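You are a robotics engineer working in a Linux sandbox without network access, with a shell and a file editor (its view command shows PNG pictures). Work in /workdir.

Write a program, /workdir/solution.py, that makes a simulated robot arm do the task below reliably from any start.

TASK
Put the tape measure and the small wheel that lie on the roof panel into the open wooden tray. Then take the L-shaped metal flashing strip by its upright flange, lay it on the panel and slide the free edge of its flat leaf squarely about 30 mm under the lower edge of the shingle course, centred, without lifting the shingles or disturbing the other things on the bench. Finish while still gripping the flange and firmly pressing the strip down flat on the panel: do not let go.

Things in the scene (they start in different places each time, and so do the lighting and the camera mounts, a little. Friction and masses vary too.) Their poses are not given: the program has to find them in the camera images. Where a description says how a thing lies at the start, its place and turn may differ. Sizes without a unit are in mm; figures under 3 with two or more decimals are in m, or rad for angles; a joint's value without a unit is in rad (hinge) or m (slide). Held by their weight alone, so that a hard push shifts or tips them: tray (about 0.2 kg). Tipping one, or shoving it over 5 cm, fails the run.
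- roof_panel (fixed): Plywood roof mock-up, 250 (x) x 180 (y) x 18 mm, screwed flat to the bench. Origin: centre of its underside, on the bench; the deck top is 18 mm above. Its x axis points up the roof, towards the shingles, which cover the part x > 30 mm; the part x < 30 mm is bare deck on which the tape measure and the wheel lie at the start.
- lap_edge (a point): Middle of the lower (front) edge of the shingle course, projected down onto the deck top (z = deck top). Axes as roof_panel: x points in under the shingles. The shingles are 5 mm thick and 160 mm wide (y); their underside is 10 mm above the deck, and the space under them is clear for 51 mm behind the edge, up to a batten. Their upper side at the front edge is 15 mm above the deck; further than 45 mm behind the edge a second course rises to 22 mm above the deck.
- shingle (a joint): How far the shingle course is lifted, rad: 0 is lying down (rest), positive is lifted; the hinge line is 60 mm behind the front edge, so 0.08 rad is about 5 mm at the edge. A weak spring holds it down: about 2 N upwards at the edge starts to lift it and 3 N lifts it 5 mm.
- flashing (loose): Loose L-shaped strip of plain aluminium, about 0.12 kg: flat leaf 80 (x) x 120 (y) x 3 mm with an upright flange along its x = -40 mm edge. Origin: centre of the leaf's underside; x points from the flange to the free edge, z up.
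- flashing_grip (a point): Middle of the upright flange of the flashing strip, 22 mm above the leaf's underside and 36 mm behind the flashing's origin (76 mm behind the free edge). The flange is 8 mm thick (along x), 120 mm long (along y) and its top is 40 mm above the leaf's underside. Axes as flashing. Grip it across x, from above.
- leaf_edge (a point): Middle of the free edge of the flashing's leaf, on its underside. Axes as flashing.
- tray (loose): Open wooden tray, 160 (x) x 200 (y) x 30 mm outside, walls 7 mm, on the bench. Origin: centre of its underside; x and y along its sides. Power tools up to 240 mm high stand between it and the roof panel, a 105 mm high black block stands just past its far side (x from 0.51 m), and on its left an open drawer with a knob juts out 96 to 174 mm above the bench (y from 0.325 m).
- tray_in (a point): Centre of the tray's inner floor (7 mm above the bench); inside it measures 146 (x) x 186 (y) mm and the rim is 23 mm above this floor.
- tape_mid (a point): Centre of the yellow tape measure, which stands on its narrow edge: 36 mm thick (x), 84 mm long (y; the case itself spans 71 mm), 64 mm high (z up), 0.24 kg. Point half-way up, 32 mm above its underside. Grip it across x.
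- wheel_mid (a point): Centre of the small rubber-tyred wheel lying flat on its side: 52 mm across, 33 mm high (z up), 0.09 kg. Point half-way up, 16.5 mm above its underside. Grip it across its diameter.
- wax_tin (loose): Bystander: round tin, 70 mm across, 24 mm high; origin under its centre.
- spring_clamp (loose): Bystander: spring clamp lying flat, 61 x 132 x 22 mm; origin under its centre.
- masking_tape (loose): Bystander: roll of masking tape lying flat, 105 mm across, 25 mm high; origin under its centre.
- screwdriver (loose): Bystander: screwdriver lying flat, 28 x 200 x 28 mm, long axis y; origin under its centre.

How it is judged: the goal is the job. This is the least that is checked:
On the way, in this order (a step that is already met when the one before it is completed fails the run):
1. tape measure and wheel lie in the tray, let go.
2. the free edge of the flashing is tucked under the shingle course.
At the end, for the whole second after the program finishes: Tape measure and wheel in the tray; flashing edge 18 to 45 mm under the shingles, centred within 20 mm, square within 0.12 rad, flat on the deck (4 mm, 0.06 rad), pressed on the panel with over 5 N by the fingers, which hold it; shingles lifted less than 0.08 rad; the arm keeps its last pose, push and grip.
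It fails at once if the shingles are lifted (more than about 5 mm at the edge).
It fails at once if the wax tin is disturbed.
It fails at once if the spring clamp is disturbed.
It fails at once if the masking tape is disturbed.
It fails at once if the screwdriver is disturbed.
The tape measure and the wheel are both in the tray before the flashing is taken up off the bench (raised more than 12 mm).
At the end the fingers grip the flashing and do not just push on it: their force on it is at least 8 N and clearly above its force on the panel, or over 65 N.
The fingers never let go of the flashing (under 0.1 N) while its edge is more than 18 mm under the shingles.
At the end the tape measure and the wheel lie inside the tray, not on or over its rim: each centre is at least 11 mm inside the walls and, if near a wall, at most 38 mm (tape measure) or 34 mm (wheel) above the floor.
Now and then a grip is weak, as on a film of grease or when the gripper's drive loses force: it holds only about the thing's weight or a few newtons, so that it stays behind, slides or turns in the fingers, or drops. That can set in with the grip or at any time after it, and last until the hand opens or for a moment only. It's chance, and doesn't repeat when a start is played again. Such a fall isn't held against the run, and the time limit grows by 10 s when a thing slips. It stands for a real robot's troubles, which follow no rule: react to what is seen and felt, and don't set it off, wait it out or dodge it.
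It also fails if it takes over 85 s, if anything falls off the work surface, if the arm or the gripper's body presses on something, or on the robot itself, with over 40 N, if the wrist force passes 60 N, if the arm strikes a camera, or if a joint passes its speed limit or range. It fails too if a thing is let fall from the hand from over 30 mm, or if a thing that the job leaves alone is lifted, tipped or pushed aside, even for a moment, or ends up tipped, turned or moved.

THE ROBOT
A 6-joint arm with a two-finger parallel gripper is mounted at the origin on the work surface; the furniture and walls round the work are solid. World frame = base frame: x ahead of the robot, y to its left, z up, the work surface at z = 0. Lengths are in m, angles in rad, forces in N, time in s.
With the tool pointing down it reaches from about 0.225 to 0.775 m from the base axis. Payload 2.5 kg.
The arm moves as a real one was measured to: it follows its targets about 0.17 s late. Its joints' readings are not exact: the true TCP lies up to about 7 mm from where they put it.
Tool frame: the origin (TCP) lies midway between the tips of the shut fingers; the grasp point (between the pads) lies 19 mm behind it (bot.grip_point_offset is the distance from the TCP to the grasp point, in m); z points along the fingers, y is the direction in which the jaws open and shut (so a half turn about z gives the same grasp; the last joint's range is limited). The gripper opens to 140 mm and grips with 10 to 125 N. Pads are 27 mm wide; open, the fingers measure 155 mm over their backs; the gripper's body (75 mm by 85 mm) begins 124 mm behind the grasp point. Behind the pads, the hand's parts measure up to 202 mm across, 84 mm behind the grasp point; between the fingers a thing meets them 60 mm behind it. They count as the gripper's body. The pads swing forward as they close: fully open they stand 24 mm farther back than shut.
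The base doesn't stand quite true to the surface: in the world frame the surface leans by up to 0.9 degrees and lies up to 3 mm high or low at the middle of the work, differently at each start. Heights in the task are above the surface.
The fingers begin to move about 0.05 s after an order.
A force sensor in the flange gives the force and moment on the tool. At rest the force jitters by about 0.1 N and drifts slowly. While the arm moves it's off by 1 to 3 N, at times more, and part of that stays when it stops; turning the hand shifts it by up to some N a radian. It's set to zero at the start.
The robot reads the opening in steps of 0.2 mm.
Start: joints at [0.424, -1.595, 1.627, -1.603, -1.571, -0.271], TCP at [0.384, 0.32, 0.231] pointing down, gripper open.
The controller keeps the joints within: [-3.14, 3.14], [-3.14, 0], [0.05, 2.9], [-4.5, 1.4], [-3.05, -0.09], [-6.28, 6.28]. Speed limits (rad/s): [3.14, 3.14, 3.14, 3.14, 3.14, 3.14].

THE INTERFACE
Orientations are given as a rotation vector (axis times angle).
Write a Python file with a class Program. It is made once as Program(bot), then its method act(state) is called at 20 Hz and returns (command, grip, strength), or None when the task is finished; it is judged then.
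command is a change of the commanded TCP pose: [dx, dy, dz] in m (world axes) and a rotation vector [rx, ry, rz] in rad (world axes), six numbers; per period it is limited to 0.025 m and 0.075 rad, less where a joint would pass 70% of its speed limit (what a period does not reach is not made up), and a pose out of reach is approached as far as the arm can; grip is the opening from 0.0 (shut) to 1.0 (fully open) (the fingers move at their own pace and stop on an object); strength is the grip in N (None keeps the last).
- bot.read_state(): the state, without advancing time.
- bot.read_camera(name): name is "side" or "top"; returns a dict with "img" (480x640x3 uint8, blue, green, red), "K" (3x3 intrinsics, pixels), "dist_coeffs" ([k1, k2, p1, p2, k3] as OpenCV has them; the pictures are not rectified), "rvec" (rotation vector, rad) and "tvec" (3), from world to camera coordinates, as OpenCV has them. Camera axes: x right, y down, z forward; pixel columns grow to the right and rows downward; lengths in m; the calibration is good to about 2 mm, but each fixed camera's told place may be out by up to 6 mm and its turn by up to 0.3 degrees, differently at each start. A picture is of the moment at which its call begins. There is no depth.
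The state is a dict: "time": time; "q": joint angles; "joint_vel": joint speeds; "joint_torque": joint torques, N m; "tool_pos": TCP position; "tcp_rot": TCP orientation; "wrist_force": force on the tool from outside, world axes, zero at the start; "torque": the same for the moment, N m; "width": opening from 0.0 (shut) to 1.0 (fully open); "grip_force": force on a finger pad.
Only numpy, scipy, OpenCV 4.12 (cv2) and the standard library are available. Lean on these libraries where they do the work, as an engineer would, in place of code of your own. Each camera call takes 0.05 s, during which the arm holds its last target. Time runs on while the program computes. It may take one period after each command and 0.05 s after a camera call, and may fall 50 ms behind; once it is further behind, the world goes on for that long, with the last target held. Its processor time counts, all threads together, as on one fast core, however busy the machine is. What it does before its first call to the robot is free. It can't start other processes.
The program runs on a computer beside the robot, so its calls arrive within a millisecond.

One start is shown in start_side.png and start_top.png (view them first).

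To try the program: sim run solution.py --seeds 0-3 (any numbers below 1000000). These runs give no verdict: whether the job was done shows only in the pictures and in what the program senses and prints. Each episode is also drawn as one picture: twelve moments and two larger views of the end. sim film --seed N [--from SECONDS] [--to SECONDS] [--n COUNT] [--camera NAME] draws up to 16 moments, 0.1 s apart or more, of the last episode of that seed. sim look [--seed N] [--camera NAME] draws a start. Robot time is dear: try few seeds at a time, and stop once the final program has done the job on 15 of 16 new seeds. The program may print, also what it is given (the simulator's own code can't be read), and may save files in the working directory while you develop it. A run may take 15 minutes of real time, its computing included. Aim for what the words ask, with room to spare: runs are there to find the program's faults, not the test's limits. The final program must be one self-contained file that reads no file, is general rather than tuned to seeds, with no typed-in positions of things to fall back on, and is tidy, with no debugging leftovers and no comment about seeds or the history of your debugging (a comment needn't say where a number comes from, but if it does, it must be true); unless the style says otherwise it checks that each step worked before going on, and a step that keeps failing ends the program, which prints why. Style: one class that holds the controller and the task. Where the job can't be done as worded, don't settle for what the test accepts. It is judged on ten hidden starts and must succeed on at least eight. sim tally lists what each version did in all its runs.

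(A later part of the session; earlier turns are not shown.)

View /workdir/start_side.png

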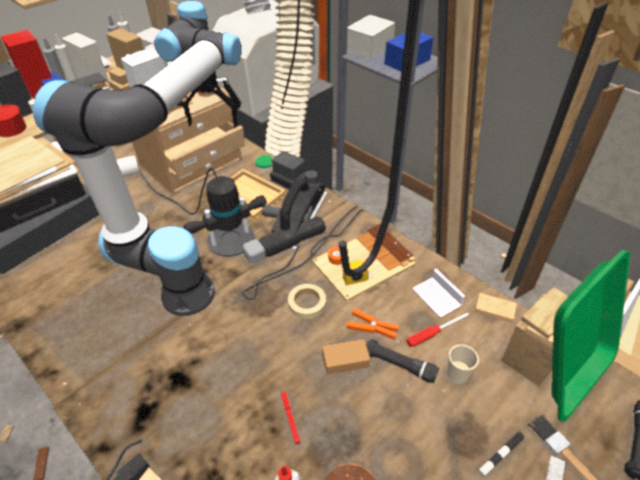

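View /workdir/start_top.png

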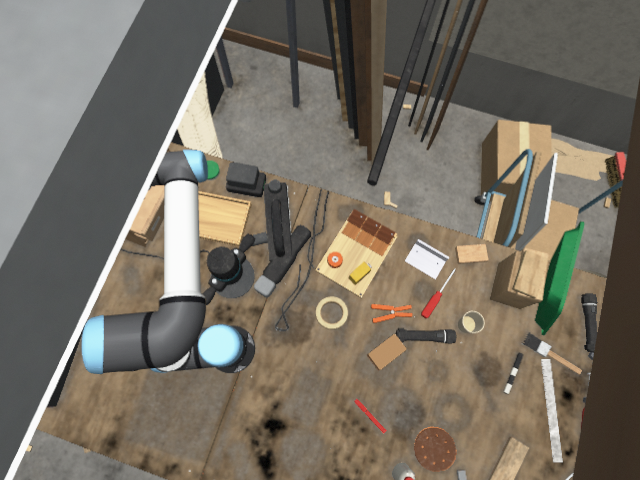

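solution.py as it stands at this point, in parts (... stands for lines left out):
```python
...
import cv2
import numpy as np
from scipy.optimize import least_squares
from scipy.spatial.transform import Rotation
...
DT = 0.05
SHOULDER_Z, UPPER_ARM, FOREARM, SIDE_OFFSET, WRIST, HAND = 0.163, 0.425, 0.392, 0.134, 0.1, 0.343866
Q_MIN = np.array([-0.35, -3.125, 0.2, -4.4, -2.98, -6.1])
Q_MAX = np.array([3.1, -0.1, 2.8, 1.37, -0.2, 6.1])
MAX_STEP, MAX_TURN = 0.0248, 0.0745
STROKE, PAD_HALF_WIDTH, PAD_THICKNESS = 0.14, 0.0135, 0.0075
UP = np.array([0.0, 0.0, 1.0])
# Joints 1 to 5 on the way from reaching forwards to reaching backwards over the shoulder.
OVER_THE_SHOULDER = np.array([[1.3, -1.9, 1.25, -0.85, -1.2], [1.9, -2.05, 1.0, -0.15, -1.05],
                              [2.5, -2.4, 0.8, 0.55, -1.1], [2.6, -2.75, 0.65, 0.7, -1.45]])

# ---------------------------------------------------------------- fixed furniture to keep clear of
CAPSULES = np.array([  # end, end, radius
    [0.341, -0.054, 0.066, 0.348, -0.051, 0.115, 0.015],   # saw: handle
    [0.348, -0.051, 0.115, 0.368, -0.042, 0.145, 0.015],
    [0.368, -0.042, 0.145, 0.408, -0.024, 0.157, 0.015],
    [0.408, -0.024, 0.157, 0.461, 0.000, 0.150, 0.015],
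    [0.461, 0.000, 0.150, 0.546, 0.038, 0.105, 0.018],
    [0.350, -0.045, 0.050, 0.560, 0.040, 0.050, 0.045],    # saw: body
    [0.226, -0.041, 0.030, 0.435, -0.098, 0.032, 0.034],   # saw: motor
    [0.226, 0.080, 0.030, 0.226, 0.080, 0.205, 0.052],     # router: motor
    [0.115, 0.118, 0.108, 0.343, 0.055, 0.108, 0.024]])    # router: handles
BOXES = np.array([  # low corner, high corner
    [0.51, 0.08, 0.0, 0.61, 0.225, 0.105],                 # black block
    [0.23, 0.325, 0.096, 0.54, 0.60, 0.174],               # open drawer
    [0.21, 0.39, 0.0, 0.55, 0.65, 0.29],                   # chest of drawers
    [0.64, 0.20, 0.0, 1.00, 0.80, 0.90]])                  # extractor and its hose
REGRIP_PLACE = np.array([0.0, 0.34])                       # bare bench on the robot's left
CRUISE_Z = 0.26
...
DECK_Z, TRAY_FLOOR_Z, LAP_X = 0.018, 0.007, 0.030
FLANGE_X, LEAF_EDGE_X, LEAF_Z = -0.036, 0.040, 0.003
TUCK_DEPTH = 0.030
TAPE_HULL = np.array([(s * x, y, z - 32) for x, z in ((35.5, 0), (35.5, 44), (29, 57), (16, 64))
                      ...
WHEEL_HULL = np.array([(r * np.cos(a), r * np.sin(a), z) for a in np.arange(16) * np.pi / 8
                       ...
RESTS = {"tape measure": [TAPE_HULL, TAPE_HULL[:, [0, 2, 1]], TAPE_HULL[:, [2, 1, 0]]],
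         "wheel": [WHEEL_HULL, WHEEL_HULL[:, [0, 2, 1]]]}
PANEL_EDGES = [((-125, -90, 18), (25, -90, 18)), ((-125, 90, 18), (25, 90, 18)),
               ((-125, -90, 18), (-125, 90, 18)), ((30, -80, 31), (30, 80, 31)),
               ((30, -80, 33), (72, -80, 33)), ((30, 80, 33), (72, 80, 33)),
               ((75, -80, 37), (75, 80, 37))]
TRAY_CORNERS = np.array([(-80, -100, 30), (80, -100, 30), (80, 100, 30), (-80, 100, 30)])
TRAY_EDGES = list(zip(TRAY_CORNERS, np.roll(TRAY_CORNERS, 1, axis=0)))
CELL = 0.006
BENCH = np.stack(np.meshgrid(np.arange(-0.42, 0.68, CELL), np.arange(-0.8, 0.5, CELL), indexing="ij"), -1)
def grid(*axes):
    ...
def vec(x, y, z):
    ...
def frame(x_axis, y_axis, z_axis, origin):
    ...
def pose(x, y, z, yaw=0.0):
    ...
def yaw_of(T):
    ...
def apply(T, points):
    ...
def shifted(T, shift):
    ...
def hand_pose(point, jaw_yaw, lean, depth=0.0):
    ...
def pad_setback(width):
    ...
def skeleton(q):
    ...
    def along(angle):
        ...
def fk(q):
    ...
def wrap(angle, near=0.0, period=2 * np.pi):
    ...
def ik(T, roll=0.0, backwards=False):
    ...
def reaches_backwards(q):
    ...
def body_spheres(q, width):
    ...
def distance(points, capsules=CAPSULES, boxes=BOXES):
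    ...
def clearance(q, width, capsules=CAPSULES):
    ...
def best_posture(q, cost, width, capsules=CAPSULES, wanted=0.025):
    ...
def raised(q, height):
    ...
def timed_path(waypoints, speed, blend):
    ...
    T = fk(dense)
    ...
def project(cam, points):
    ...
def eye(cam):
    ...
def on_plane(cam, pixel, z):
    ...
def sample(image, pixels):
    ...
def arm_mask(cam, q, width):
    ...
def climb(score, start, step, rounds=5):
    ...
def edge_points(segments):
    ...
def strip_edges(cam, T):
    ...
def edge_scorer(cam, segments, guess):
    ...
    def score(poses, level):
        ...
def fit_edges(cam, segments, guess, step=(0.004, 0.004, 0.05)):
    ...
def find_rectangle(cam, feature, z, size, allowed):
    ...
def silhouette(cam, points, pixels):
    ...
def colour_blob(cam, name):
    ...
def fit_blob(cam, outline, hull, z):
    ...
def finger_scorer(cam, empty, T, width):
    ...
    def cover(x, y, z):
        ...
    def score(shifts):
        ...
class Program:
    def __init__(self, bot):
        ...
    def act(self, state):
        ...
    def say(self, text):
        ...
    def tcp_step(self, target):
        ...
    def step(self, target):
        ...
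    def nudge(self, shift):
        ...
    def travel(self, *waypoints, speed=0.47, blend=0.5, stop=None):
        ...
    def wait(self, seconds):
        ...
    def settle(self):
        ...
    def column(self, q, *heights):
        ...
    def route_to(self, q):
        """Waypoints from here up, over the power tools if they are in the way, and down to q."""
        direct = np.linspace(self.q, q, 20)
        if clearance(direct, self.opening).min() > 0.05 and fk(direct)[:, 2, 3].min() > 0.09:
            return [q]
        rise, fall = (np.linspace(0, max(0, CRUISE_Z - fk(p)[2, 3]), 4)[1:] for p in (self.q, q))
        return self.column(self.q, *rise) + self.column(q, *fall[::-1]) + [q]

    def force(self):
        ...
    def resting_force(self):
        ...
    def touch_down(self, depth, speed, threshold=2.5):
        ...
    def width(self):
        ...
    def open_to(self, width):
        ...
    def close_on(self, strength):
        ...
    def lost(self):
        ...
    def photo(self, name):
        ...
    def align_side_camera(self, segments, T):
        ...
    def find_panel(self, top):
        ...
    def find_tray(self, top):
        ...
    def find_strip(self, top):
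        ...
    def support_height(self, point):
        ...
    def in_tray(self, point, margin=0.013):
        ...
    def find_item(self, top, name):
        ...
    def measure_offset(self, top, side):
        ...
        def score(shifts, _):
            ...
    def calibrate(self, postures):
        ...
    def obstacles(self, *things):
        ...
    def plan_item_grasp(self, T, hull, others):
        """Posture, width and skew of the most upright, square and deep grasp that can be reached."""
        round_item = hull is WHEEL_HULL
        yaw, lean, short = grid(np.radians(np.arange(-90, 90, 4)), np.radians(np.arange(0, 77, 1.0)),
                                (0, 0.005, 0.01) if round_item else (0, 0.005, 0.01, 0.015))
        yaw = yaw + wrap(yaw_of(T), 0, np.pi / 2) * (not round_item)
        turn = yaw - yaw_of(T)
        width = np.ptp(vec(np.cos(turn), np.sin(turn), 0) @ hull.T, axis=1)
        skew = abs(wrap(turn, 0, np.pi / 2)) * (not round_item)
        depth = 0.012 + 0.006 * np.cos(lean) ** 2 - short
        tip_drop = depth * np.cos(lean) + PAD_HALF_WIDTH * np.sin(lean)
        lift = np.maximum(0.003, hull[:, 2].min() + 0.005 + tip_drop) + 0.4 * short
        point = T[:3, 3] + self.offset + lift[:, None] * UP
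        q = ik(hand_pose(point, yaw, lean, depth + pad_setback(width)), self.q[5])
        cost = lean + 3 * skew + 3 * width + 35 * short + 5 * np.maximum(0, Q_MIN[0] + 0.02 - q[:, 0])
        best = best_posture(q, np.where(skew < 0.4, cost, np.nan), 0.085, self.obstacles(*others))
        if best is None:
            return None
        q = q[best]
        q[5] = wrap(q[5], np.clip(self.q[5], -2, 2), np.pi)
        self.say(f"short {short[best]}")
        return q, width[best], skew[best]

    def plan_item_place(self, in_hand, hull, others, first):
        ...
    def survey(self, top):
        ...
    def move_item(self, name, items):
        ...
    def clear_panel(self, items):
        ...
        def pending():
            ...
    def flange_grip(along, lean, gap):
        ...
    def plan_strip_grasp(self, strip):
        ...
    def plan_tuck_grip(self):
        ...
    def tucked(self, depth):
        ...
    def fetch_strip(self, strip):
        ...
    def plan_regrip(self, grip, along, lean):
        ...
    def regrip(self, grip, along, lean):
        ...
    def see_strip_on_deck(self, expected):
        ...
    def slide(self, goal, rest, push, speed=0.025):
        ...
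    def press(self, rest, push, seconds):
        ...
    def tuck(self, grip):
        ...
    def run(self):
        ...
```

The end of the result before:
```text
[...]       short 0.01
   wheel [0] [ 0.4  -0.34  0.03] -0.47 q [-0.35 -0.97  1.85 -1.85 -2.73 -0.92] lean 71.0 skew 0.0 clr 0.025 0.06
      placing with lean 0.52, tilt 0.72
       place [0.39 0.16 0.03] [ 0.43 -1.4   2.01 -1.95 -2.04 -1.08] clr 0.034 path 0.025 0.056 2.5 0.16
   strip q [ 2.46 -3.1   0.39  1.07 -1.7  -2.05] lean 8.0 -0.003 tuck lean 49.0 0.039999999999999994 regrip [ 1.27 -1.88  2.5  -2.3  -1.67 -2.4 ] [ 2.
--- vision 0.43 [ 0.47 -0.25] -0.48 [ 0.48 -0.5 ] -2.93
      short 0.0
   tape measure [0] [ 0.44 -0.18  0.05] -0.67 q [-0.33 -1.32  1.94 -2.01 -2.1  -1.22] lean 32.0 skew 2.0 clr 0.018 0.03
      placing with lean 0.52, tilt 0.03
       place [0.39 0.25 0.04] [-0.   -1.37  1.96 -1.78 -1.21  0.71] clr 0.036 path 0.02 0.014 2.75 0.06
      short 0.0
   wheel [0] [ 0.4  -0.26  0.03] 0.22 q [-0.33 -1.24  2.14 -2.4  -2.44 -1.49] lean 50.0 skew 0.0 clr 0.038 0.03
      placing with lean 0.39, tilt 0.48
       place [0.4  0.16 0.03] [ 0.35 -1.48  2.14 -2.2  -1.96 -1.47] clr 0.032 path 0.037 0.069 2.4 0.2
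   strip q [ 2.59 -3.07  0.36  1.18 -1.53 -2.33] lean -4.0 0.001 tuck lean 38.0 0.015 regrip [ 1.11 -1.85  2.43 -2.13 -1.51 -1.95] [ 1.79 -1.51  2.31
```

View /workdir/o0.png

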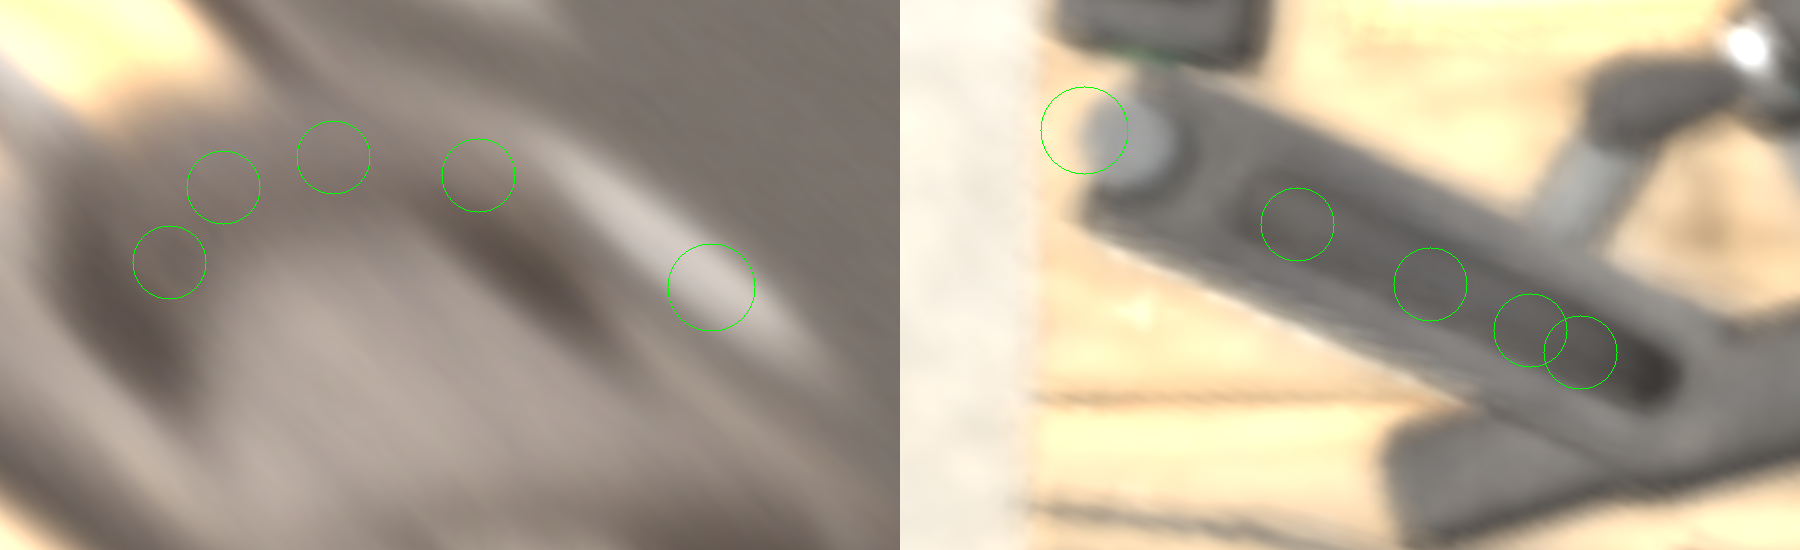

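```bash
cd /workdir; python3 - <<'E'
s=open('solution.py').read()
s=s.replace('''    [0.341, -0.054, 0.066, 0.348, -0.051, 0.115, 0.015],   # saw: handle
    [0.348, -0.051, 0.115, 0.368, -0.042, 0.145, 0.015],
    [0.368, -0.042, 0.145, 0.408, -0.024, 0.157, 0.015],''','''    [0.335, -0.055, 0.066, 0.338, -0.053, 0.120, 0.015],   # saw: handle
    [0.338, -0.053, 0.120, 0.362, -0.043, 0.148, 0.015],
    [0.362, -0.043, 0.148, 0.408, -0.024, 0.157, 0.015],''').replace("0.546, 0.038, 0.105, 0.018","0.546, 0.038, 0.112, 0.018")
s=s.replace("np.arange(-90, 90, 4)","np.arange(-88, 89, 4)")
s=s.replace('''        return self.column(self.q, *rise) + self.column(q, *fall[::-1]) + [q]
''','''        up, down = self.column(self.q, *rise), self.column(q, *fall[::-1])
        across = [raised(p, max(0, CRUISE_Z - fk(p)[2, 3])) for p in np.linspace(up[-1], down[0], 6)[1:-1]]
        return up + across + down + [q]
''')
open('solution.py','w').write(s)
E
cat > dev.py <<'E'
import pickle as _p, time as _t, traceback as _tb, os as _os
exec(open('/workdir/solution.py').read())
_Base=Program
class Program(_Base):
    def __init__(s,bot):
        _Base.__init__(s,bot);s._log=[];s._id=None;s._n=0
    def _put(s,x):
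        with open(s._file,'ab') as f:_p.dump(x,f)
    def photo(s,name):
        c=_Base.photo(s,name);s._put(('photo',name,s.state,{**c,'img':c['img'].astype(np.uint8),'arm':c['arm'].astype(np.uint8)}));return c
    def act(s,st):
        if s._id is None:
            s._id='%d'%(_t.time_ns()%10**9);s._file='/workdir/data/r_%s.pkl'%s._id;print('log',s._id)
        try: r=_Base.act(s,st)
        except Exception: _tb.print_exc();print(_tb.format_exc());return None
        s._put(('st',st,s.q.copy(),s.opening,s.strength));return r
E
cat > lg.py <<'E'
import pickle,numpy as np,cv2,sys
np.set_printoptions(precision=3,suppress=True,linewidth=200)
def load(i):
    L=[];f=open(f'/workdir/data/r_{i}.pkl','rb')
    while True:
        try:L.append(pickle.load(f))
        except Exception:break
    S=[l[1:] for l in L if l[0]=='st'];P=[l[1:] for l in L if l[0]=='photo']
    for p in P: p[2]['img']=p[2]['img'].astype(np.float32);p[2]['arm']=p[2]['arm'].astype(np.float32)
    return S,P
if __name__=='__main__':
    from solution import fk
    S,P=load(sys.argv[1]);a,b=map(float,sys.argv[2:4]);k=int(sys.argv[4]) if len(sys.argv)>4 else 1
    for st,q,o,g in [s for s in S if a<=s[0]['time']<=b][::k]:
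        print('%.2f'%st['time'],(1000*st['tool_pos']).round(1),'dz %.2f'%(1000*(fk(q)[2,3]-st['tool_pos'][2])),'F',st['wrist_force'].round(1),'M',st['torque'].round(2),'w %.1f g %.1f/%d'%(140*st['width'],st['grip_force'],g))
E
sim run dev.py --seeds 0
```

```text
seed 0: ran (47.58 s, 0.48 s of it while the program computed)
  peaks (forces smoothed over 0.04 s; joint_speed as a share of its limit): {'wrist_N': 16.36, 'joint_speed': 0.5}
  printed:
    log 532874420
      3.1 s  fingertips seen [ 1.  -0.8 -4.2] mm from the arm's reading, match [0.82 0.72]
      3.1 s  short 0.0
      3.1 s  taking the wheel at [ 0.453 -0.21   0.034], skew 0.00
      4.9 s  gripped 48.1 mm
      4.9 s  placing with lean 0.52, tilt 0.09
      9.0 s  down, bench 0.005971618913976708
     12.0 s  short 0.0
     12.0 s  taking the tape measure at [ 0.399 -0.285  0.05 ], skew 0.00
     13.8 s  gripped 67.2 mm
     13.8 s  placing with lean -0.39, tilt 0.15
     17.6 s  down, bench 0.009029379050334376
     25.0 s  fingertips seen [ 1.8 -4.2  5.5] mm from the arm's reading, match [0.86 0.75]
     27.1 s  gripped 5.8 mm
     34.4 s  stood down at 0.0074
     36.4 s  leaf at 0.0019
     36.7 s  gripped 6.5 mm
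     41.8 s  deck at 0.0026
     41.8 s  strip depth -0.0146 y 0.0018 yaw -0.010 q 0.47
     45.2 s  strip depth 0.0311 y -0.0005 yaw -0.016 q 0.29
     46.3 s  pressing [-3.10530181  3.10389262 16.38870275], grip 90.27104261724162
seed 0 drawn, picture: /workdir/pics/film_31_0.png
1 run
```

View /workdir/pics/film_31_0.png

```bash
cd /workdir; python3 lg.py 532874420 4.3 5.6 2; echo; python3 lg.py 532874420 8.2 9.5; echo;  python3 lg.py 532874420 26.6 27.6 2; echo; python3 lg.py 532874420 33.9 37 ; echo; python3 lg.py 532874420 41.2 47 2
cat > ph.py <<'E'
from lg import *
from solution import project
S,P=load(sys.argv[1]);ims=[]
for n,st,c in [P[int(i)] for i in sys.argv[2].split(',')]:
    ctr=st['tool_pos'] if len(sys.argv)<4 else np.array(eval(sys.argv[3]))
    u,v=np.clip(project(c,ctr),(60,60),(580,420)).astype(int);im=cv2.resize(c['img'][v-50:v+40,u-50:u+50],None,fx=6,fy=6,interpolation=cv2.INTER_CUBIC)
    m=cv2.resize(c['arm'][v-50:v+40,u-50:u+50],None,fx=6,fy=6,interpolation=cv2.INTER_NEAREST).astype(np.uint8)
    im=np.clip(im,0,255).astype(np.uint8);cv2.drawContours(im,cv2.findContours(m,cv2.RETR_LIST,cv2.CHAIN_APPROX_NONE)[0],-1,(0,255,0),1)
    cv2.putText(im,'%s %.1f'%(n,st['time']),(5,20),0,.7,(0,255,255),2);ims.append(im)
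while len(ims)%3: ims.append(0*ims[0])
cv2.imwrite('o0.png',np.vstack([np.hstack(ims[i:i+3]) for i in range(0,len(ims),3)]))
print([(i,p[0],round(p[1]['time'],1)) for i,p in enumerate(P)])
E
python3 ph.py 532874420 3,4,8,9,10,11
```

View /workdir/o0.png

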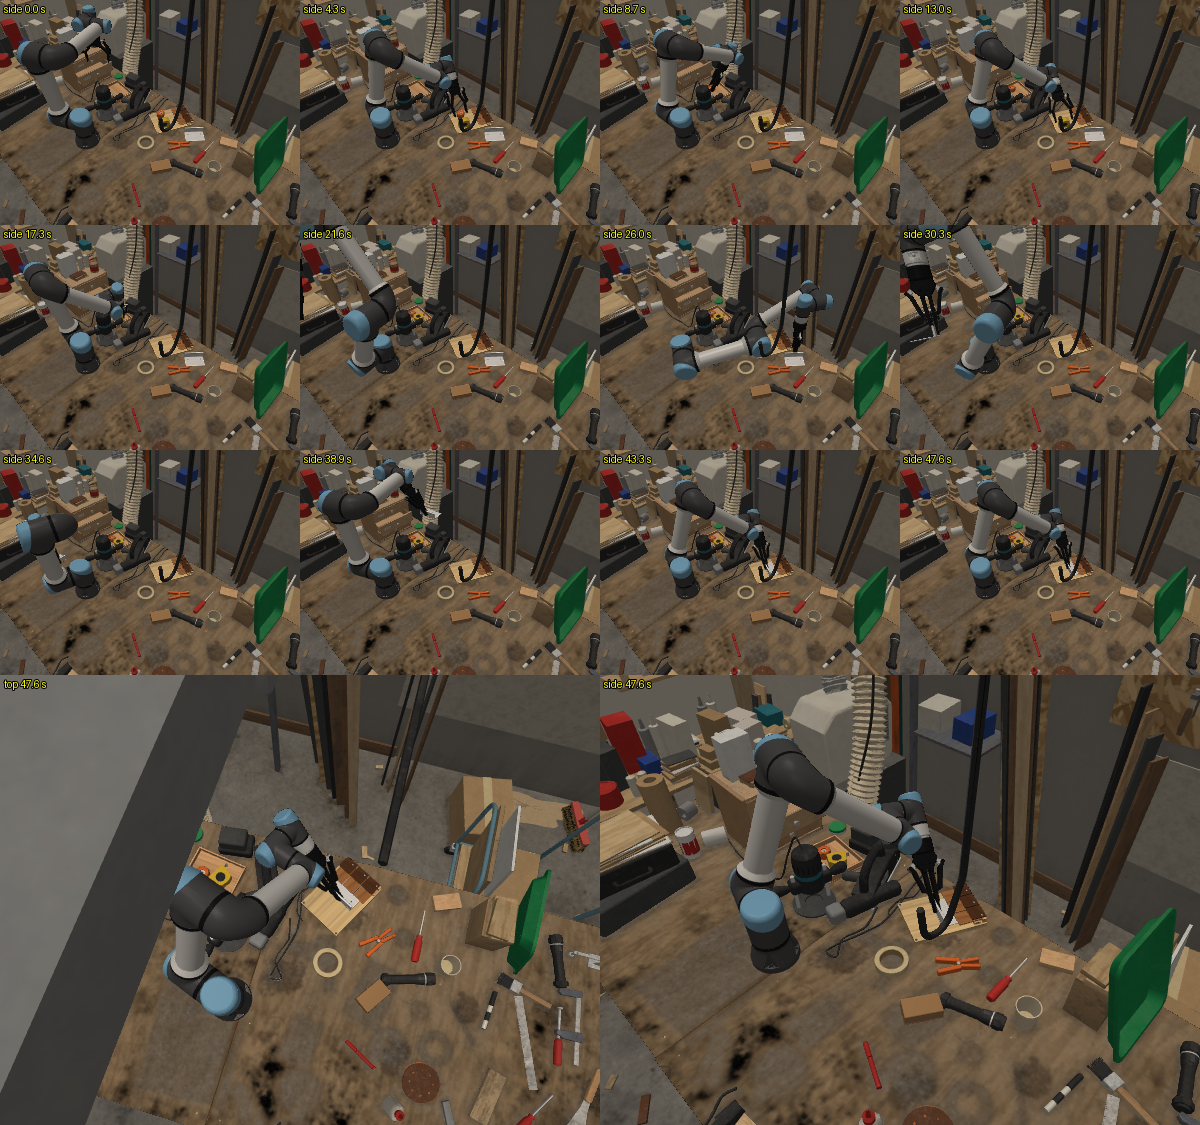

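```text
4.33 [ 448.5 -219.2   35.7] dz -2.37 F [-3.9 -1.3 -2.9] M [ 1.05 -0.31 -0.03] w 81.2 g 0.0/40
4.43 [ 448.4 -219.1   34. ] dz -0.69 F [-3.9 -1.  -2.6] M [ 1.03 -0.31 -0.04] w 81.2 g 0.0/40
4.53 [ 448.4 -219.1   33.5] dz -0.21 F [-3.7 -1.1 -2.7] M [ 1.01 -0.3  -0.04] w 81.2 g 0.0/40
4.63 [ 448.4 -219.1   33.4] dz -0.07 F [-3.6 -1.1 -2.2] M [ 1.01 -0.3  -0.03] w 81.2 g 0.0/60
4.73 [ 448.4 -219.1   33.3] dz -0.02 F [-3.6 -1.6 -2.5] M [ 1.01 -0.31 -0.03] w 58.8 g 0.0/60
4.83 [ 448.6 -219.3   33.7] dz -0.43 F [-3.8 -1.   1.9] M [ 0.4  -0.02 -0.03] w 48.1 g 60.0/60
4.93 [ 448.6 -219.3   33.7] dz 1.48 F [-3.6 -0.7  1.7] M [ 0.43 -0.03 -0.04] w 48.1 g 60.0/60
5.03 [ 448.5 -219.2   33.9] dz 12.60 F [-3.7 -1.3 -3.8] M [ 1.21 -0.39 -0.02] w 48.1 g 59.7/60
5.13 [ 448.5 -219.1   37.4] dz 36.27 F [-4.4 -1.5 -5.6] M [ 1.33 -0.41 -0.04] w 48.1 g 59.7/60
5.23 [ 449.4 -219.4   50.5] dz 64.18 F [-3.5 -1.7 -5.9] M [ 1.39 -0.45 -0.06] w 48.1 g 59.7/60
5.33 [ 451.2 -220.    76.9] dz 84.13 F [-3.7 -1.4 -5.8] M [ 1.36 -0.44 -0.04] w 48.1 g 59.7/60
5.43 [ 452.9 -220.6  114.9] dz 89.99 F [-3.6 -1.2 -5. ] M [ 1.26 -0.43 -0.02] w 48.1 g 59.7/60
5.53 [ 454.  -220.3  158.1] dz 79.35 F [-3.4 -1.9 -3.3] M [ 1.13 -0.39 -0.02] w 48.1 g 59.7/60

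8.23 [402.2 252.2  35.1] dz -2.24 F [ 4.2 -4.3 -2.7] M [-0.73 -1.11 -0.05] w 48.1 g 59.7/20
8.28 [402.2 252.2  34.7] dz -2.67 F [ 3.9 -4.3 -3.1] M [-0.74 -1.11 -0.04] w 48.1 g 59.7/20
8.33 [402.2 252.2  34.2] dz -2.93 F [ 4.1 -5.  -2.9] M [-0.74 -1.11 -0.03] w 48.1 g 59.7/20
8.38 [402.2 252.2  33.5] dz -3.08 F [ 3.7 -4.2 -2.9] M [-0.76 -1.12 -0.03] w 48.1 g 59.7/20
8.43 [402.2 252.2  32.8] dz -3.15 F [ 3.6 -4.7 -3. ] M [-0.75 -1.12 -0.03] w 48.1 g 59.7/20
8.48 [402.2 252.2  32.1] dz -3.19 F [ 4.  -4.5 -2.9] M [-0.76 -1.12 -0.04] w 48.1 g 59.7/20
8.53 [402.2 252.2  31.3] dz -3.23 F [ 4.  -4.  -3.2] M [-0.74 -1.13 -0.03] w 48.1 g 59.7/20
8.58 [402.2 252.2  30.5] dz -3.23 F [ 4.  -4.  -3.3] M [-0.75 -1.13 -0.04] w 48.1 g 59.7/20
8.63 [402.2 252.2  29.7] dz -3.25 F [ 4.  -4.7 -3.7] M [-0.75 -1.12 -0.02] w 48.1 g 59.7/20
8.68 [402.2 252.2  28.9] dz -3.25 F [ 3.8 -4.4 -3.4] M [-0.75 -1.11 -0.03] w 48.1 g 59.7/20
8.73 [402.2 252.2  28.1] dz -3.24 F [ 4.4 -4.3 -3. ] M [-0.74 -1.13 -0.03] w 48.1 g 59.7/20
8.78 [402.2 252.2  27.3] dz -3.24 F [ 4.4 -4.2 -3.3] M [-0.76 -1.13 -0.03] w 48.1 g 59.7/20
8.83 [402.2 252.2  26.5] dz -3.24 F [ 3.8 -4.3 -3.2] M [-0.74 -1.12 -0.04] w 48.1 g 59.7/20
8.88 [402.2 252.2  25.7] dz -3.25 F [ 3.8 -4.3 -3.4] M [-0.75 -1.12 -0.03] w 48.1 g 59.7/20
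8.93 [402.2 252.2  24.9] dz 4.00 F [ 3.9 -5.   0. ] M [-0.63 -0.75  0.02] w 48.1 g 60.0/20
8.98 [402.3 252.2  24.4] dz 0.58 F [ 4.9 -8.1  9.9] M [-0.55  0.55  0.4 ] w 48.1 g 60.8/20
9.03 [402.2 252.2  24.8] dz 0.15 F [ 3.1 -4.6 -1. ] M [-0.52 -0.61  0.01] w 48.1 g 59.8/20
9.08 [402.2 252.2  25.4] dz -0.41 F [ 3.5 -4.6 -2.7] M [-0.74 -1.09 -0.03] w 48.1 g 59.7/20
9.13 [402.3 252.2  25.4] dz -0.42 F [ 3.8 -4.5 -2. ] M [-0.67 -0.96 -0.03] w 58.0 g 0.0/20
9.18 [402.2 252.2  25.3] dz -0.29 F [ 3.6 -4.6 -2. ] M [-0.68 -0.97 -0.03] w 68.9 g 0.0/20
9.23 [402.2 252.2  25.2] dz -0.17 F [ 3.7 -4.5 -2.2] M [-0.67 -0.95 -0.03] w 69.9 g 0.0/20
9.28 [402.2 252.2  25.1] dz -0.10 F [ 3.8 -4.5 -2.1] M [-0.67 -0.96 -0.03] w 70.1 g 0.0/20
9.33 [402.2 252.2  25. ] dz 0.27 F [ 3.8 -4.4 -2.1] M [-0.67 -0.96 -0.02] w 70.1 g 0.0/20
9.38 [402.2 252.2  25. ] dz 1.82 F [ 4.1 -4.2 -2.3] M [-0.67 -0.96 -0.02] w 70.1 g 0.0/20
9.43 [402.2 252.2  25.1] dz 5.66 F [ 4.  -4.7 -2.2] M [-0.68 -0.96 -0.04] w 70.1 g 0.0/20
9.48 [402.2 252.2  25.4] dz 12.61 F [ 4.  -4.6 -2.6] M [-0.69 -1.01 -0.04] w 70.1 g 0.0/20

26.63 [ 498.5 -441.8    7.2] dz -2.51 F [ 4.7 -6.  -1. ] M [-0.33 -0.26 -0.08] w 32.0 g 0.0/20
26.73 [ 498.5 -441.8    5.4] dz -0.72 F [ 4.8 -6.5 -0.4] M [-0.33 -0.25 -0.07] w 32.0 g 0.0/20
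26.83 [ 498.5 -441.8    4.9] dz -0.22 F [ 4.8 -6.4  0.1] M [-0.34 -0.26 -0.07] w 32.0 g 0.0/60
26.93 [ 498.5 -441.8    4.7] dz -0.06 F [ 5.  -6.4  0.4] M [-0.68  0.1  -0.  ] w 9.7 g 1.5/60
27.03 [ 498.5 -441.8    4.9] dz -0.25 F [ 5.3 -6.8  3. ] M [-0.33 -0.36 -0.08] w 5.8 g 61.6/60
27.13 [ 498.5 -441.8    4.9] dz 3.30 F [ 5.2 -6.7  2.3] M [-0.32 -0.35 -0.06] w 5.8 g 61.6/60
27.23 [ 498.5 -441.9    5.4] dz 16.38 F [ 4.8 -6.2 -2.4] M [-0.35 -0.29 -0.07] w 5.8 g 61.2/60
27.33 [ 498.6 -441.9   10.7] dz 28.25 F [ 5.  -6.  -3.2] M [-0.33 -0.29 -0.05] w 5.8 g 61.2/60
27.43 [ 498.7 -441.9   22.8] dz 32.58 F [ 4.9 -6.5 -1.7] M [-0.32 -0.26 -0.07] w 5.8 g 61.1/60
27.53 [ 498.8 -442.    38.3] dz 25.65 F [ 5.2 -6.2 -1. ] M [-0.3  -0.22 -0.07] w 5.8 g 61.1/60

33.93 [  1.4 339.9  23. ] dz -3.23 F [-6.  -9.8 -1. ] M [-0.32  0.41 -0.06] w 5.8 g 61.2/15
33.98 [  1.4 339.9  22.2] dz -3.24 F [-5.7 -9.7 -0.9] M [-0.33  0.41 -0.05] w 5.8 g 61.2/15
34.03 [  1.4 339.9  21.4] dz -3.24 F [-6.1 -9.7 -0.9] M [-0.32  0.4  -0.05] w 5.8 g 61.2/15
34.08 [  1.4 339.9  20.6] dz -3.23 F [-5.3 -9.6 -0.8] M [-0.32  0.4  -0.06] w 5.8 g 61.2/15
34.13 [  1.4 339.9  19.8] dz -3.24 F [-5.9 -9.8 -1.1] M [-0.32  0.41 -0.05] w 5.8 g 61.2/15
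34.18 [  1.4 339.9  19. ] dz -3.24 F [-5.8 -9.4 -1.1] M [-0.32  0.4  -0.05] w 5.8 g 61.2/15
34.23 [  1.4 339.9  18.2] dz -3.24 F [-5.6 -9.6 -1.2] M [-0.32  0.41 -0.06] w 5.8 g 61.2/15
34.28 [  1.5 340.   17.5] dz 4.00 F [ -5.7 -10.1   2.2] M [-0.33  0.43 -0.04] w 5.8 g 61.4/15
34.33 [  1.5 340.2  16.9] dz 0.62 F [ -5.1 -11.2   6.3] M [-0.36  0.51 -0.02] w 5.8 g 61.5/15
34.38 [  1.5 340.2  17.3] dz 0.21 F [-6.1 -9.2  2.1] M [ 0.09  0.61 -0.05] w 5.8 g 61.5/15
34.43 [  1.5 340.2  18. ] dz -0.45 F [-5.7 -9.5 -0.3] M [-0.28  0.4  -0.05] w 5.8 g 61.2/15
34.48 [  1.5 340.1  18. ] dz -0.45 F [-5.5 -9.7 -0.1] M [-0.32  0.37 -0.05] w 15.7 g 0.0/15
34.53 [  1.5 340.   17.8] dz -0.35 F [-6.  -9.9 -0.1] M [-0.32  0.38 -0.06] w 23.6 g 0.0/15
34.58 [  1.5 340.   17.7] dz -0.34 F [-5.5 -9.9 -0.3] M [-0.31  0.37 -0.04] w 23.9 g 0.0/15
34.63 [  1.5 340.   17.6] dz -0.20 F [-5.4 -9.6  0.1] M [-0.31  0.32 -0.06] w 23.9 g 0.0/15
34.68 [  1.7 339.9  17.5] dz 0.42 F [-4.6 -9.9  0.3] M [-0.32  0.25 -0.05] w 23.9 g 0.0/15
34.73 [  1.9 339.5  17.4] dz 1.37 F [-4.1 -9.9  0.1] M [-0.3   0.23 -0.06] w 23.9 g 0.0/15
34.78 [  2.2 339.   17.3] dz 2.33 F [-3.8 -9.3 -0. ] M [-0.3   0.29 -0.06] w 23.9 g 0.0/15
34.83 [  2.6 338.3  17.3] dz 3.25 F [-4.4 -8.9  0.2] M [-0.28  0.42 -0.07] w 23.9 g 0.0/15
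34.88 [  2.9 337.6  17.4] dz 3.99 F [-5.2 -8.6 -0.2] M [-0.27  0.55 -0.09] w 23.9 g 0.0/15
34.93 [  3.1 337.   17.7] dz 4.51 F [-5.1 -9.  -1.2] M [-0.26  0.69 -0.11] w 23.9 g 0.0/15
34.98 [  3.4 336.6  18.2] dz 4.70 F [-5.4 -9.9 -1.5] M [-0.25  0.83 -0.13] w 23.9 g 0.0/15
35.03 [  3.7 336.2  18.8] dz 4.34 F [-4.9 -9.6 -1.8] M [-0.24  0.94 -0.16] w 23.9 g 0.0/15
35.08 [  4.  336.   19.5] dz 3.64 F [ -4.5 -10.4  -1.5] M [-0.23  1.05 -0.17] w 23.9 g 0.0/15
35.13 [  4.2 335.9  20.2] dz 2.91 F [ -4.3 -10.2  -1.6] M [-0.21  1.18 -0.18] w 23.9 g 0.0/15
35.18 [  4.3 335.9  20.8] dz 2.32 F [-5.3 -9.4 -1.8] M [-0.2   1.31 -0.2 ] w 23.9 g 0.0/15
35.23 [  4.2 336.3  21.2] dz 1.87 F [-4.8 -9.6 -2.4] M [-0.2   1.47 -0.23] w 23.9 g 0.0/15
35.28 [  3.8 336.9  21.5] dz 1.52 F [-6.1 -9.5 -3. ] M [-0.24  1.59 -0.28] w 23.9 g 0.1/15
35.33 [  3.2 337.7  21.9] dz 1.21 F [ -5.3 -10.1  -3.4] M [-0.25  1.64 -0.28] w 23.9 g 0.1/15
35.38 [  2.8 338.5  22.1] dz 0.94 F [-4.5 -9.8 -3.4] M [-0.2   1.66 -0.23] w 23.9 g 0.0/15
35.43 [  2.5 339.   22.4] dz 0.68 F [ -4.3 -10.2  -3.5] M [-0.2   1.64 -0.25] w 23.9 g 0.0/15
35.48 [  2.3 339.4  22.6] dz 0.47 F [-4.4 -9.9 -3.4] M [-0.2   1.62 -0.25] w 23.9 g 0.0/15
35.53 [  2.3 339.7  22.8] dz 0.28 F [ -4.1 -10.3  -3.1] M [-0.22  1.59 -0.25] w 23.9 g 0.0/15
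35.58 [  2.2 339.8  22.9] dz 0.17 F [ -3.8 -10.1  -2.9] M [-0.21  1.6  -0.25] w 23.9 g 0.0/15
35.63 [  2.2 339.9  23. ] dz 0.10 F [ -3.9 -10.1  -3.2] M [-0.21  1.59 -0.25] w 23.9 g 0.0/15
35.68 [  2.2 339.9  23. ] dz 0.07 F [ -4.  -10.1  -3.4] M [-0.21  1.59 -0.25] w 23.9 g 0.0/15
35.73 [  2.2 340.   23. ] dz 0.04 F [ -3.8 -10.   -2.7] M [-0.2   1.59 -0.24] w 23.9 g 0.0/15
35.78 [  2.2 340.   23.1] dz 0.02 F [ -3.9 -10.2  -3. ] M [-0.21  1.58 -0.25] w 23.9 g 0.0/15
35.83 [  2.2 340.   23.1] dz 0.01 F [-4.  -9.8 -3.2] M [-0.21  1.59 -0.25] w 23.9 g 0.0/15
35.88 [  2.2 340.   23.1] dz -0.00 F [ -4.2 -10.1  -3.1] M [-0.2   1.57 -0.26] w 23.9 g 0.0/15
35.93 [  2.2 340.   23.1] dz -0.25 F [-4.2 -9.9 -3.2] M [-0.21  1.58 -0.25] w 23.9 g 0.0/15
35.98 [  2.2 340.   23.1] dz -0.50 F [-3.9 -9.8 -3. ] M [-0.21  1.58 -0.25] w 23.9 g 0.0/15
36.03 [  2.2 340.   23. ] dz -0.72 F [-4.1 -9.9 -3. ] M [-0.21  1.57 -0.26] w 23.9 g 0.0/15
36.08 [  2.2 340.   22.9] dz -0.86 F [-4.  -9.9 -2.7] M [-0.21  1.58 -0.25] w 23.9 g 0.0/15
36.13 [  2.2 340.   22.8] dz -0.94 F [ -4. -10.  -3.] M [-0.22  1.57 -0.25] w 23.9 g 0.0/15
36.18 [  2.2 340.   22.6] dz -0.98 F [ -3.8 -10.   -3.1] M [-0.21  1.57 -0.24] w 23.9 g 0.0/15
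36.23 [  2.2 340.   22.3] dz -1.01 F [-4.  -9.7 -3.1] M [-0.2   1.56 -0.24] w 23.9 g 0.0/15
36.28 [  2.2 340.   22.1] dz -1.04 F [-4.  -9.9 -2.5] M [-0.21  1.44 -0.25] w 23.9 g 0.3/15
36.33 [  2.3 340.   21.9] dz 4.00 F [-4.1 -9.9 -1.4] M [-0.24  1.25 -0.3 ] w 23.9 g 0.8/15
36.38 [  2.3 340.1  21.8] dz 0.17 F [ -4.7 -10.3  -0.3] M [-0.3   1.   -0.38] w 23.9 g 1.7/15
36.43 [  2.3 340.   22.2] dz -0.31 F [-4.  -9.9 -3.1] M [-0.21  1.57 -0.27] w 23.9 g 0.1/60
36.48 [  2.2 340.1  22.8] dz -0.88 F [-3.9 -9.7 -2.7] M [-0.19  1.53 -0.23] w 23.9 g 0.0/60
36.53 [  2.2 340.1  22.7] dz -0.74 F [-3.4 -9.7 -3.2] M [-0.21  1.57 -0.24] w 14.0 g 0.0/60
36.58 [  2.3 340.3  22.7] dz -0.74 F [ -3.7 -10.4   4.1] M [ 0.05  0.14 -0.46] w 6.5 g 59.3/60
36.63 [  2.4 340.4  22.6] dz -0.70 F [ -4.3 -11.1   4.9] M [-0.07  0.02 -0.61] w 6.5 g 59.4/60
36.68 [  2.4 340.5  22.6] dz -0.33 F [ -4.6 -11.3   5.8] M [-0.11 -0.23 -0.62] w 6.5 g 59.5/60
36.73 [  2.4 340.5  22.6] dz 1.21 F [ -4.5 -10.9   6.4] M [-0.14 -0.33 -0.64] w 6.5 g 59.6/60
36.78 [  2.4 340.5  22.6] dz 5.09 F [ -3.4 -10.1   3.7] M [ 0.13  0.01 -0.37] w 6.5 g 59.4/60
36.83 [  2.4 340.5  22.9] dz 12.17 F [-3.5 -8.7  0.3] M [ 0.3   0.73 -0.11] w 6.5 g 59.1/60
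36.88 [  2.2 340.3  23.8] dz 22.64 F [-4.  -9.1 -4.6] M [-0.16  1.82 -0.22] w 6.5 g 59.0/60
36.93 [  2.1 340.1  26.2] dz 35.77 F [-3.8 -8.9 -6.3] M [-0.24  2.   -0.26] w 6.5 g 58.9/60
36.98 [  2.  340.5  31.2] dz 49.95 F [-3.3 -9.6 -5.9] M [-0.24  2.04 -0.27] w 6.5 g 58.9/60

41.23 [ 420.7 -251.1   40.2] dz -1.07 F [-3.2 -1.5 -3.9] M [ 1.43 -0.74 -0.03] w 6.5 g 58.9/60
41.33 [ 420.7 -251.1   39.7] dz -1.11 F [-3.1 -1.2 -3.8] M [ 1.44 -0.74 -0.03] w 6.5 g 58.9/60
41.43 [ 420.7 -251.1   39.1] dz -1.12 F [-2.9 -1.2 -4.2] M [ 1.45 -0.75 -0.03] w 6.5 g 58.9/60
41.53 [ 420.7 -251.2   38.5] dz -1.13 F [-3.2 -1.4 -3.9] M [ 1.43 -0.73 -0.03] w 6.5 g 58.9/60
41.63 [ 420.7 -251.1   37.9] dz -1.12 F [-3.4 -0.9 -3.9] M [ 1.37 -0.71 -0.04] w 6.5 g 58.9/60
41.73 [ 420.7 -251.3   37.5] dz 4.00 F [-4.6 -0.3  1.1] M [ 0.77 -0.15 -0.29] w 6.5 g 59.4/60
41.83 [ 420.7 -251.3   37.8] dz -0.27 F [-3.4 -1.5 -4.1] M [ 1.45 -0.74 -0.04] w 6.5 g 58.9/60
41.98 [ 420.8 -251.3   37.9] dz -0.39 F [-3.2 -1.4 -4.2] M [ 1.47 -0.72 -0.05] w 6.5 g 58.9/60
42.08 [ 421.8 -252.3   37.7] dz -0.20 F [-3.2 -1.2 -2.8] M [ 1.22 -0.61 -0.1 ] w 6.5 g 59.0/60
42.18 [ 423.1 -253.8   37.6] dz -0.15 F [-3.6 -1.1 -2. ] M [ 1.14 -0.55 -0.13] w 6.5 g 59.1/60
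42.28 [ 424.7 -255.3   37.6] dz -0.14 F [-3.9 -1.1 -1.6] M [ 1.06 -0.47 -0.17] w 6.5 g 59.1/60
42.38 [ 426.6 -256.8   37.6] dz -0.16 F [-4.5 -1.1 -1.5] M [ 1.04 -0.42 -0.19] w 6.5 g 59.1/60
42.48 [ 428.6 -258.    37.6] dz -0.17 F [-3.8 -1.4 -1.4] M [ 1.   -0.41 -0.18] w 6.5 g 59.1/60
42.58 [ 430.8 -259.2   37.6] dz -0.17 F [-4.3 -1.2 -1. ] M [ 0.98 -0.38 -0.19] w 6.5 g 59.1/60
42.68 [ 432.9 -260.4   37.6] dz -0.17 F [-3.8 -1.1 -1.2] M [ 1.   -0.37 -0.18] w 6.5 g 59.1/60
42.78 [ 435.1 -261.6   37.6] dz -0.19 F [-3.9 -0.8 -1. ] M [ 0.98 -0.34 -0.21] w 6.5 g 59.1/60
42.88 [ 437.2 -262.7   37.6] dz -0.19 F [-4.2 -0.9 -1. ] M [ 0.96 -0.33 -0.21] w 6.5 g 59.2/60
42.98 [ 439.4 -263.9   37.6] dz -0.19 F [-4.1 -0.9 -0.7] M [ 0.95 -0.32 -0.22] w 6.5 g 59.2/60
43.08 [ 441.6 -265.1   37.6] dz -0.19 F [-4.5 -1.1 -0.6] M [ 0.93 -0.3  -0.23] w 6.5 g 59.2/60
43.18 [ 443.7 -266.3   37.6] dz -0.20 F [-4.5 -0.7 -0.8] M [ 0.93 -0.3  -0.22] w 6.5 g 59.2/60
43.28 [ 445.9 -267.4   37.6] dz -0.21 F [-4.4 -1.1 -0.6] M [ 0.92 -0.29 -0.23] w 6.5 g 59.2/60
43.38 [ 448.  -268.6   37.7] dz -0.23 F [-4.5 -0.4 -1.1] M [ 0.93 -0.3  -0.22] w 6.5 g 59.2/60
43.48 [ 450.2 -269.8   37.6] dz -0.20 F [-4.3 -0.9 -0.4] M [ 0.91 -0.29 -0.23] w 6.5 g 59.2/60
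43.58 [ 452.3 -270.9   37.7] dz -0.22 F [-4.5 -1.1 -0.7] M [ 0.9  -0.28 -0.23] w 6.5 g 59.2/60
43.68 [ 454.5 -272.1   37.7] dz -0.23 F [-4.9 -0.9 -0.4] M [ 0.89 -0.26 -0.23] w 6.5 g 59.2/60
43.78 [ 456.7 -273.3   37.7] dz -0.45 F [-4.7 -0.8  0.5] M [ 0.82 -0.19 -0.24] w 5.6 g 88.8/90
43.88 [ 458.2 -274.2   37.7] dz -0.60 F [-4.5 -0.8  1.1] M [ 0.71 -0.07 -0.28] w 5.6 g 88.9/90
43.98 [ 458.7 -274.5   37.7] dz -0.72 F [-4.6 -0.9  2.1] M [ 0.53  0.12 -0.36] w 5.6 g 89.1/90
44.08 [ 458.9 -274.6   37.6] dz -0.82 F [-5.1 -0.9  3.6] M [ 0.37  0.29 -0.41] w 5.6 g 89.2/90
44.18 [ 459.  -274.7   37.6] dz -0.91 F [-5.2 -0.3  4.6] M [ 0.22  0.44 -0.46] w 5.6 g 89.4/90
44.28 [ 459.1 -274.7   37.6] dz -1.00 F [-5.3  0.3  5.8] M [ 0.09  0.59 -0.51] w 5.6 g 89.5/90
44.38 [ 459.1 -274.8   37.6] dz -1.07 F [-5.5  0.   6.6] M [-0.04  0.72 -0.57] w 5.6 g 89.6/90
44.48 [ 459.2 -274.8   37.5] dz -1.13 F [-5.6  0.5  7.8] M [-0.14  0.83 -0.59] w 5.6 g 89.7/90
44.58 [ 459.2 -274.9   37.5] dz -1.18 F [-5.8  0.6  8.5] M [-0.25  0.93 -0.63] w 5.6 g 89.8/90
44.68 [ 459.2 -274.9   37.5] dz -1.23 F [-6.1  1.   9.6] M [-0.34  1.05 -0.7 ] w 5.6 g 89.9/90
44.78 [ 459.2 -274.9   37.5] dz -1.27 F [-6.2  1.6 10.3] M [-0.39  1.16 -0.74] w 5.6 g 90.0/90
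44.88 [ 459.3 -274.9   37.5] dz -1.32 F [-6.1  1.4 10.4] M [-0.46  1.16 -0.72] w 5.6 g 90.1/90
44.98 [ 459.3 -274.9   37.5] dz -1.35 F [-5.9  1.3 10.8] M [-0.55  1.17 -0.7 ] w 5.6 g 90.1/90
45.08 [ 459.3 -275.    37.5] dz -1.38 F [-6.3  1.7 11.9] M [-0.57  1.36 -0.83] w 5.6 g 90.2/90
45.18 [ 459.3 -275.    37.5] dz -1.39 F [-6.3  1.8 12.2] M [-0.61  1.4  -0.85] w 5.6 g 90.2/90
45.33 [ 459.3 -275.    37.5] dz -1.39 F [-6.4  1.8 12.4] M [-0.66  1.46 -0.88] w 5.6 g 90.3/90
45.43 [ 459.3 -275.    37.5] dz -1.39 F [-6.6  1.4 12.3] M [-0.68  1.43 -0.84] w 5.6 g 90.3/90
45.53 [ 459.3 -275.    37.5] dz -1.39 F [-6.3  1.7 12.6] M [-0.67  1.43 -0.84] w 5.6 g 90.3/90
45.63 [ 459.3 -275.    37.5] dz -1.38 F [-6.   2.  12.8] M [-0.67  1.44 -0.84] w 5.6 g 90.3/90
45.73 [ 459.3 -275.    37.5] dz -1.40 F [-6.3  1.8 12.7] M [-0.68  1.44 -0.86] w 5.6 g 90.3/90
45.83 [ 459.3 -275.    37.5] dz -1.38 F [-6.1  1.5 12.3] M [-0.68  1.44 -0.85] w 5.6 g 90.3/90
45.93 [ 459.3 -275.    37.5] dz -1.40 F [-6.4  2.1 12.7] M [-0.68  1.44 -0.86] w 5.6 g 90.3/90
46.03 [ 459.3 -275.    37.5] dz -1.40 F [-6.6  1.5 12.4] M [-0.67  1.44 -0.84] w 5.6 g 90.3/90
46.13 [ 459.3 -275.    37.5] dz -1.38 F [-6.4  1.7 12.6] M [-0.68  1.44 -0.85] w 5.6 g 90.3/90
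46.23 [ 459.3 -275.    37.5] dz -1.39 F [-6.5  1.9 12.4] M [-0.67  1.44 -0.85] w 5.6 g 90.3/90
[(0, 'top', 0.0), (1, 'side', 0.0), (2, 'side', 0.0), (3, 'top', 3.1), (4, 'side', 3.1), (5, 'top', 3.1), (6, 'top', 12.0), (7, 'top', 20.5), (8, 'top', 25.0), (9, 'side', 25.0), (10, 'top', 41.8), (11, 'top', 45.2)]
```

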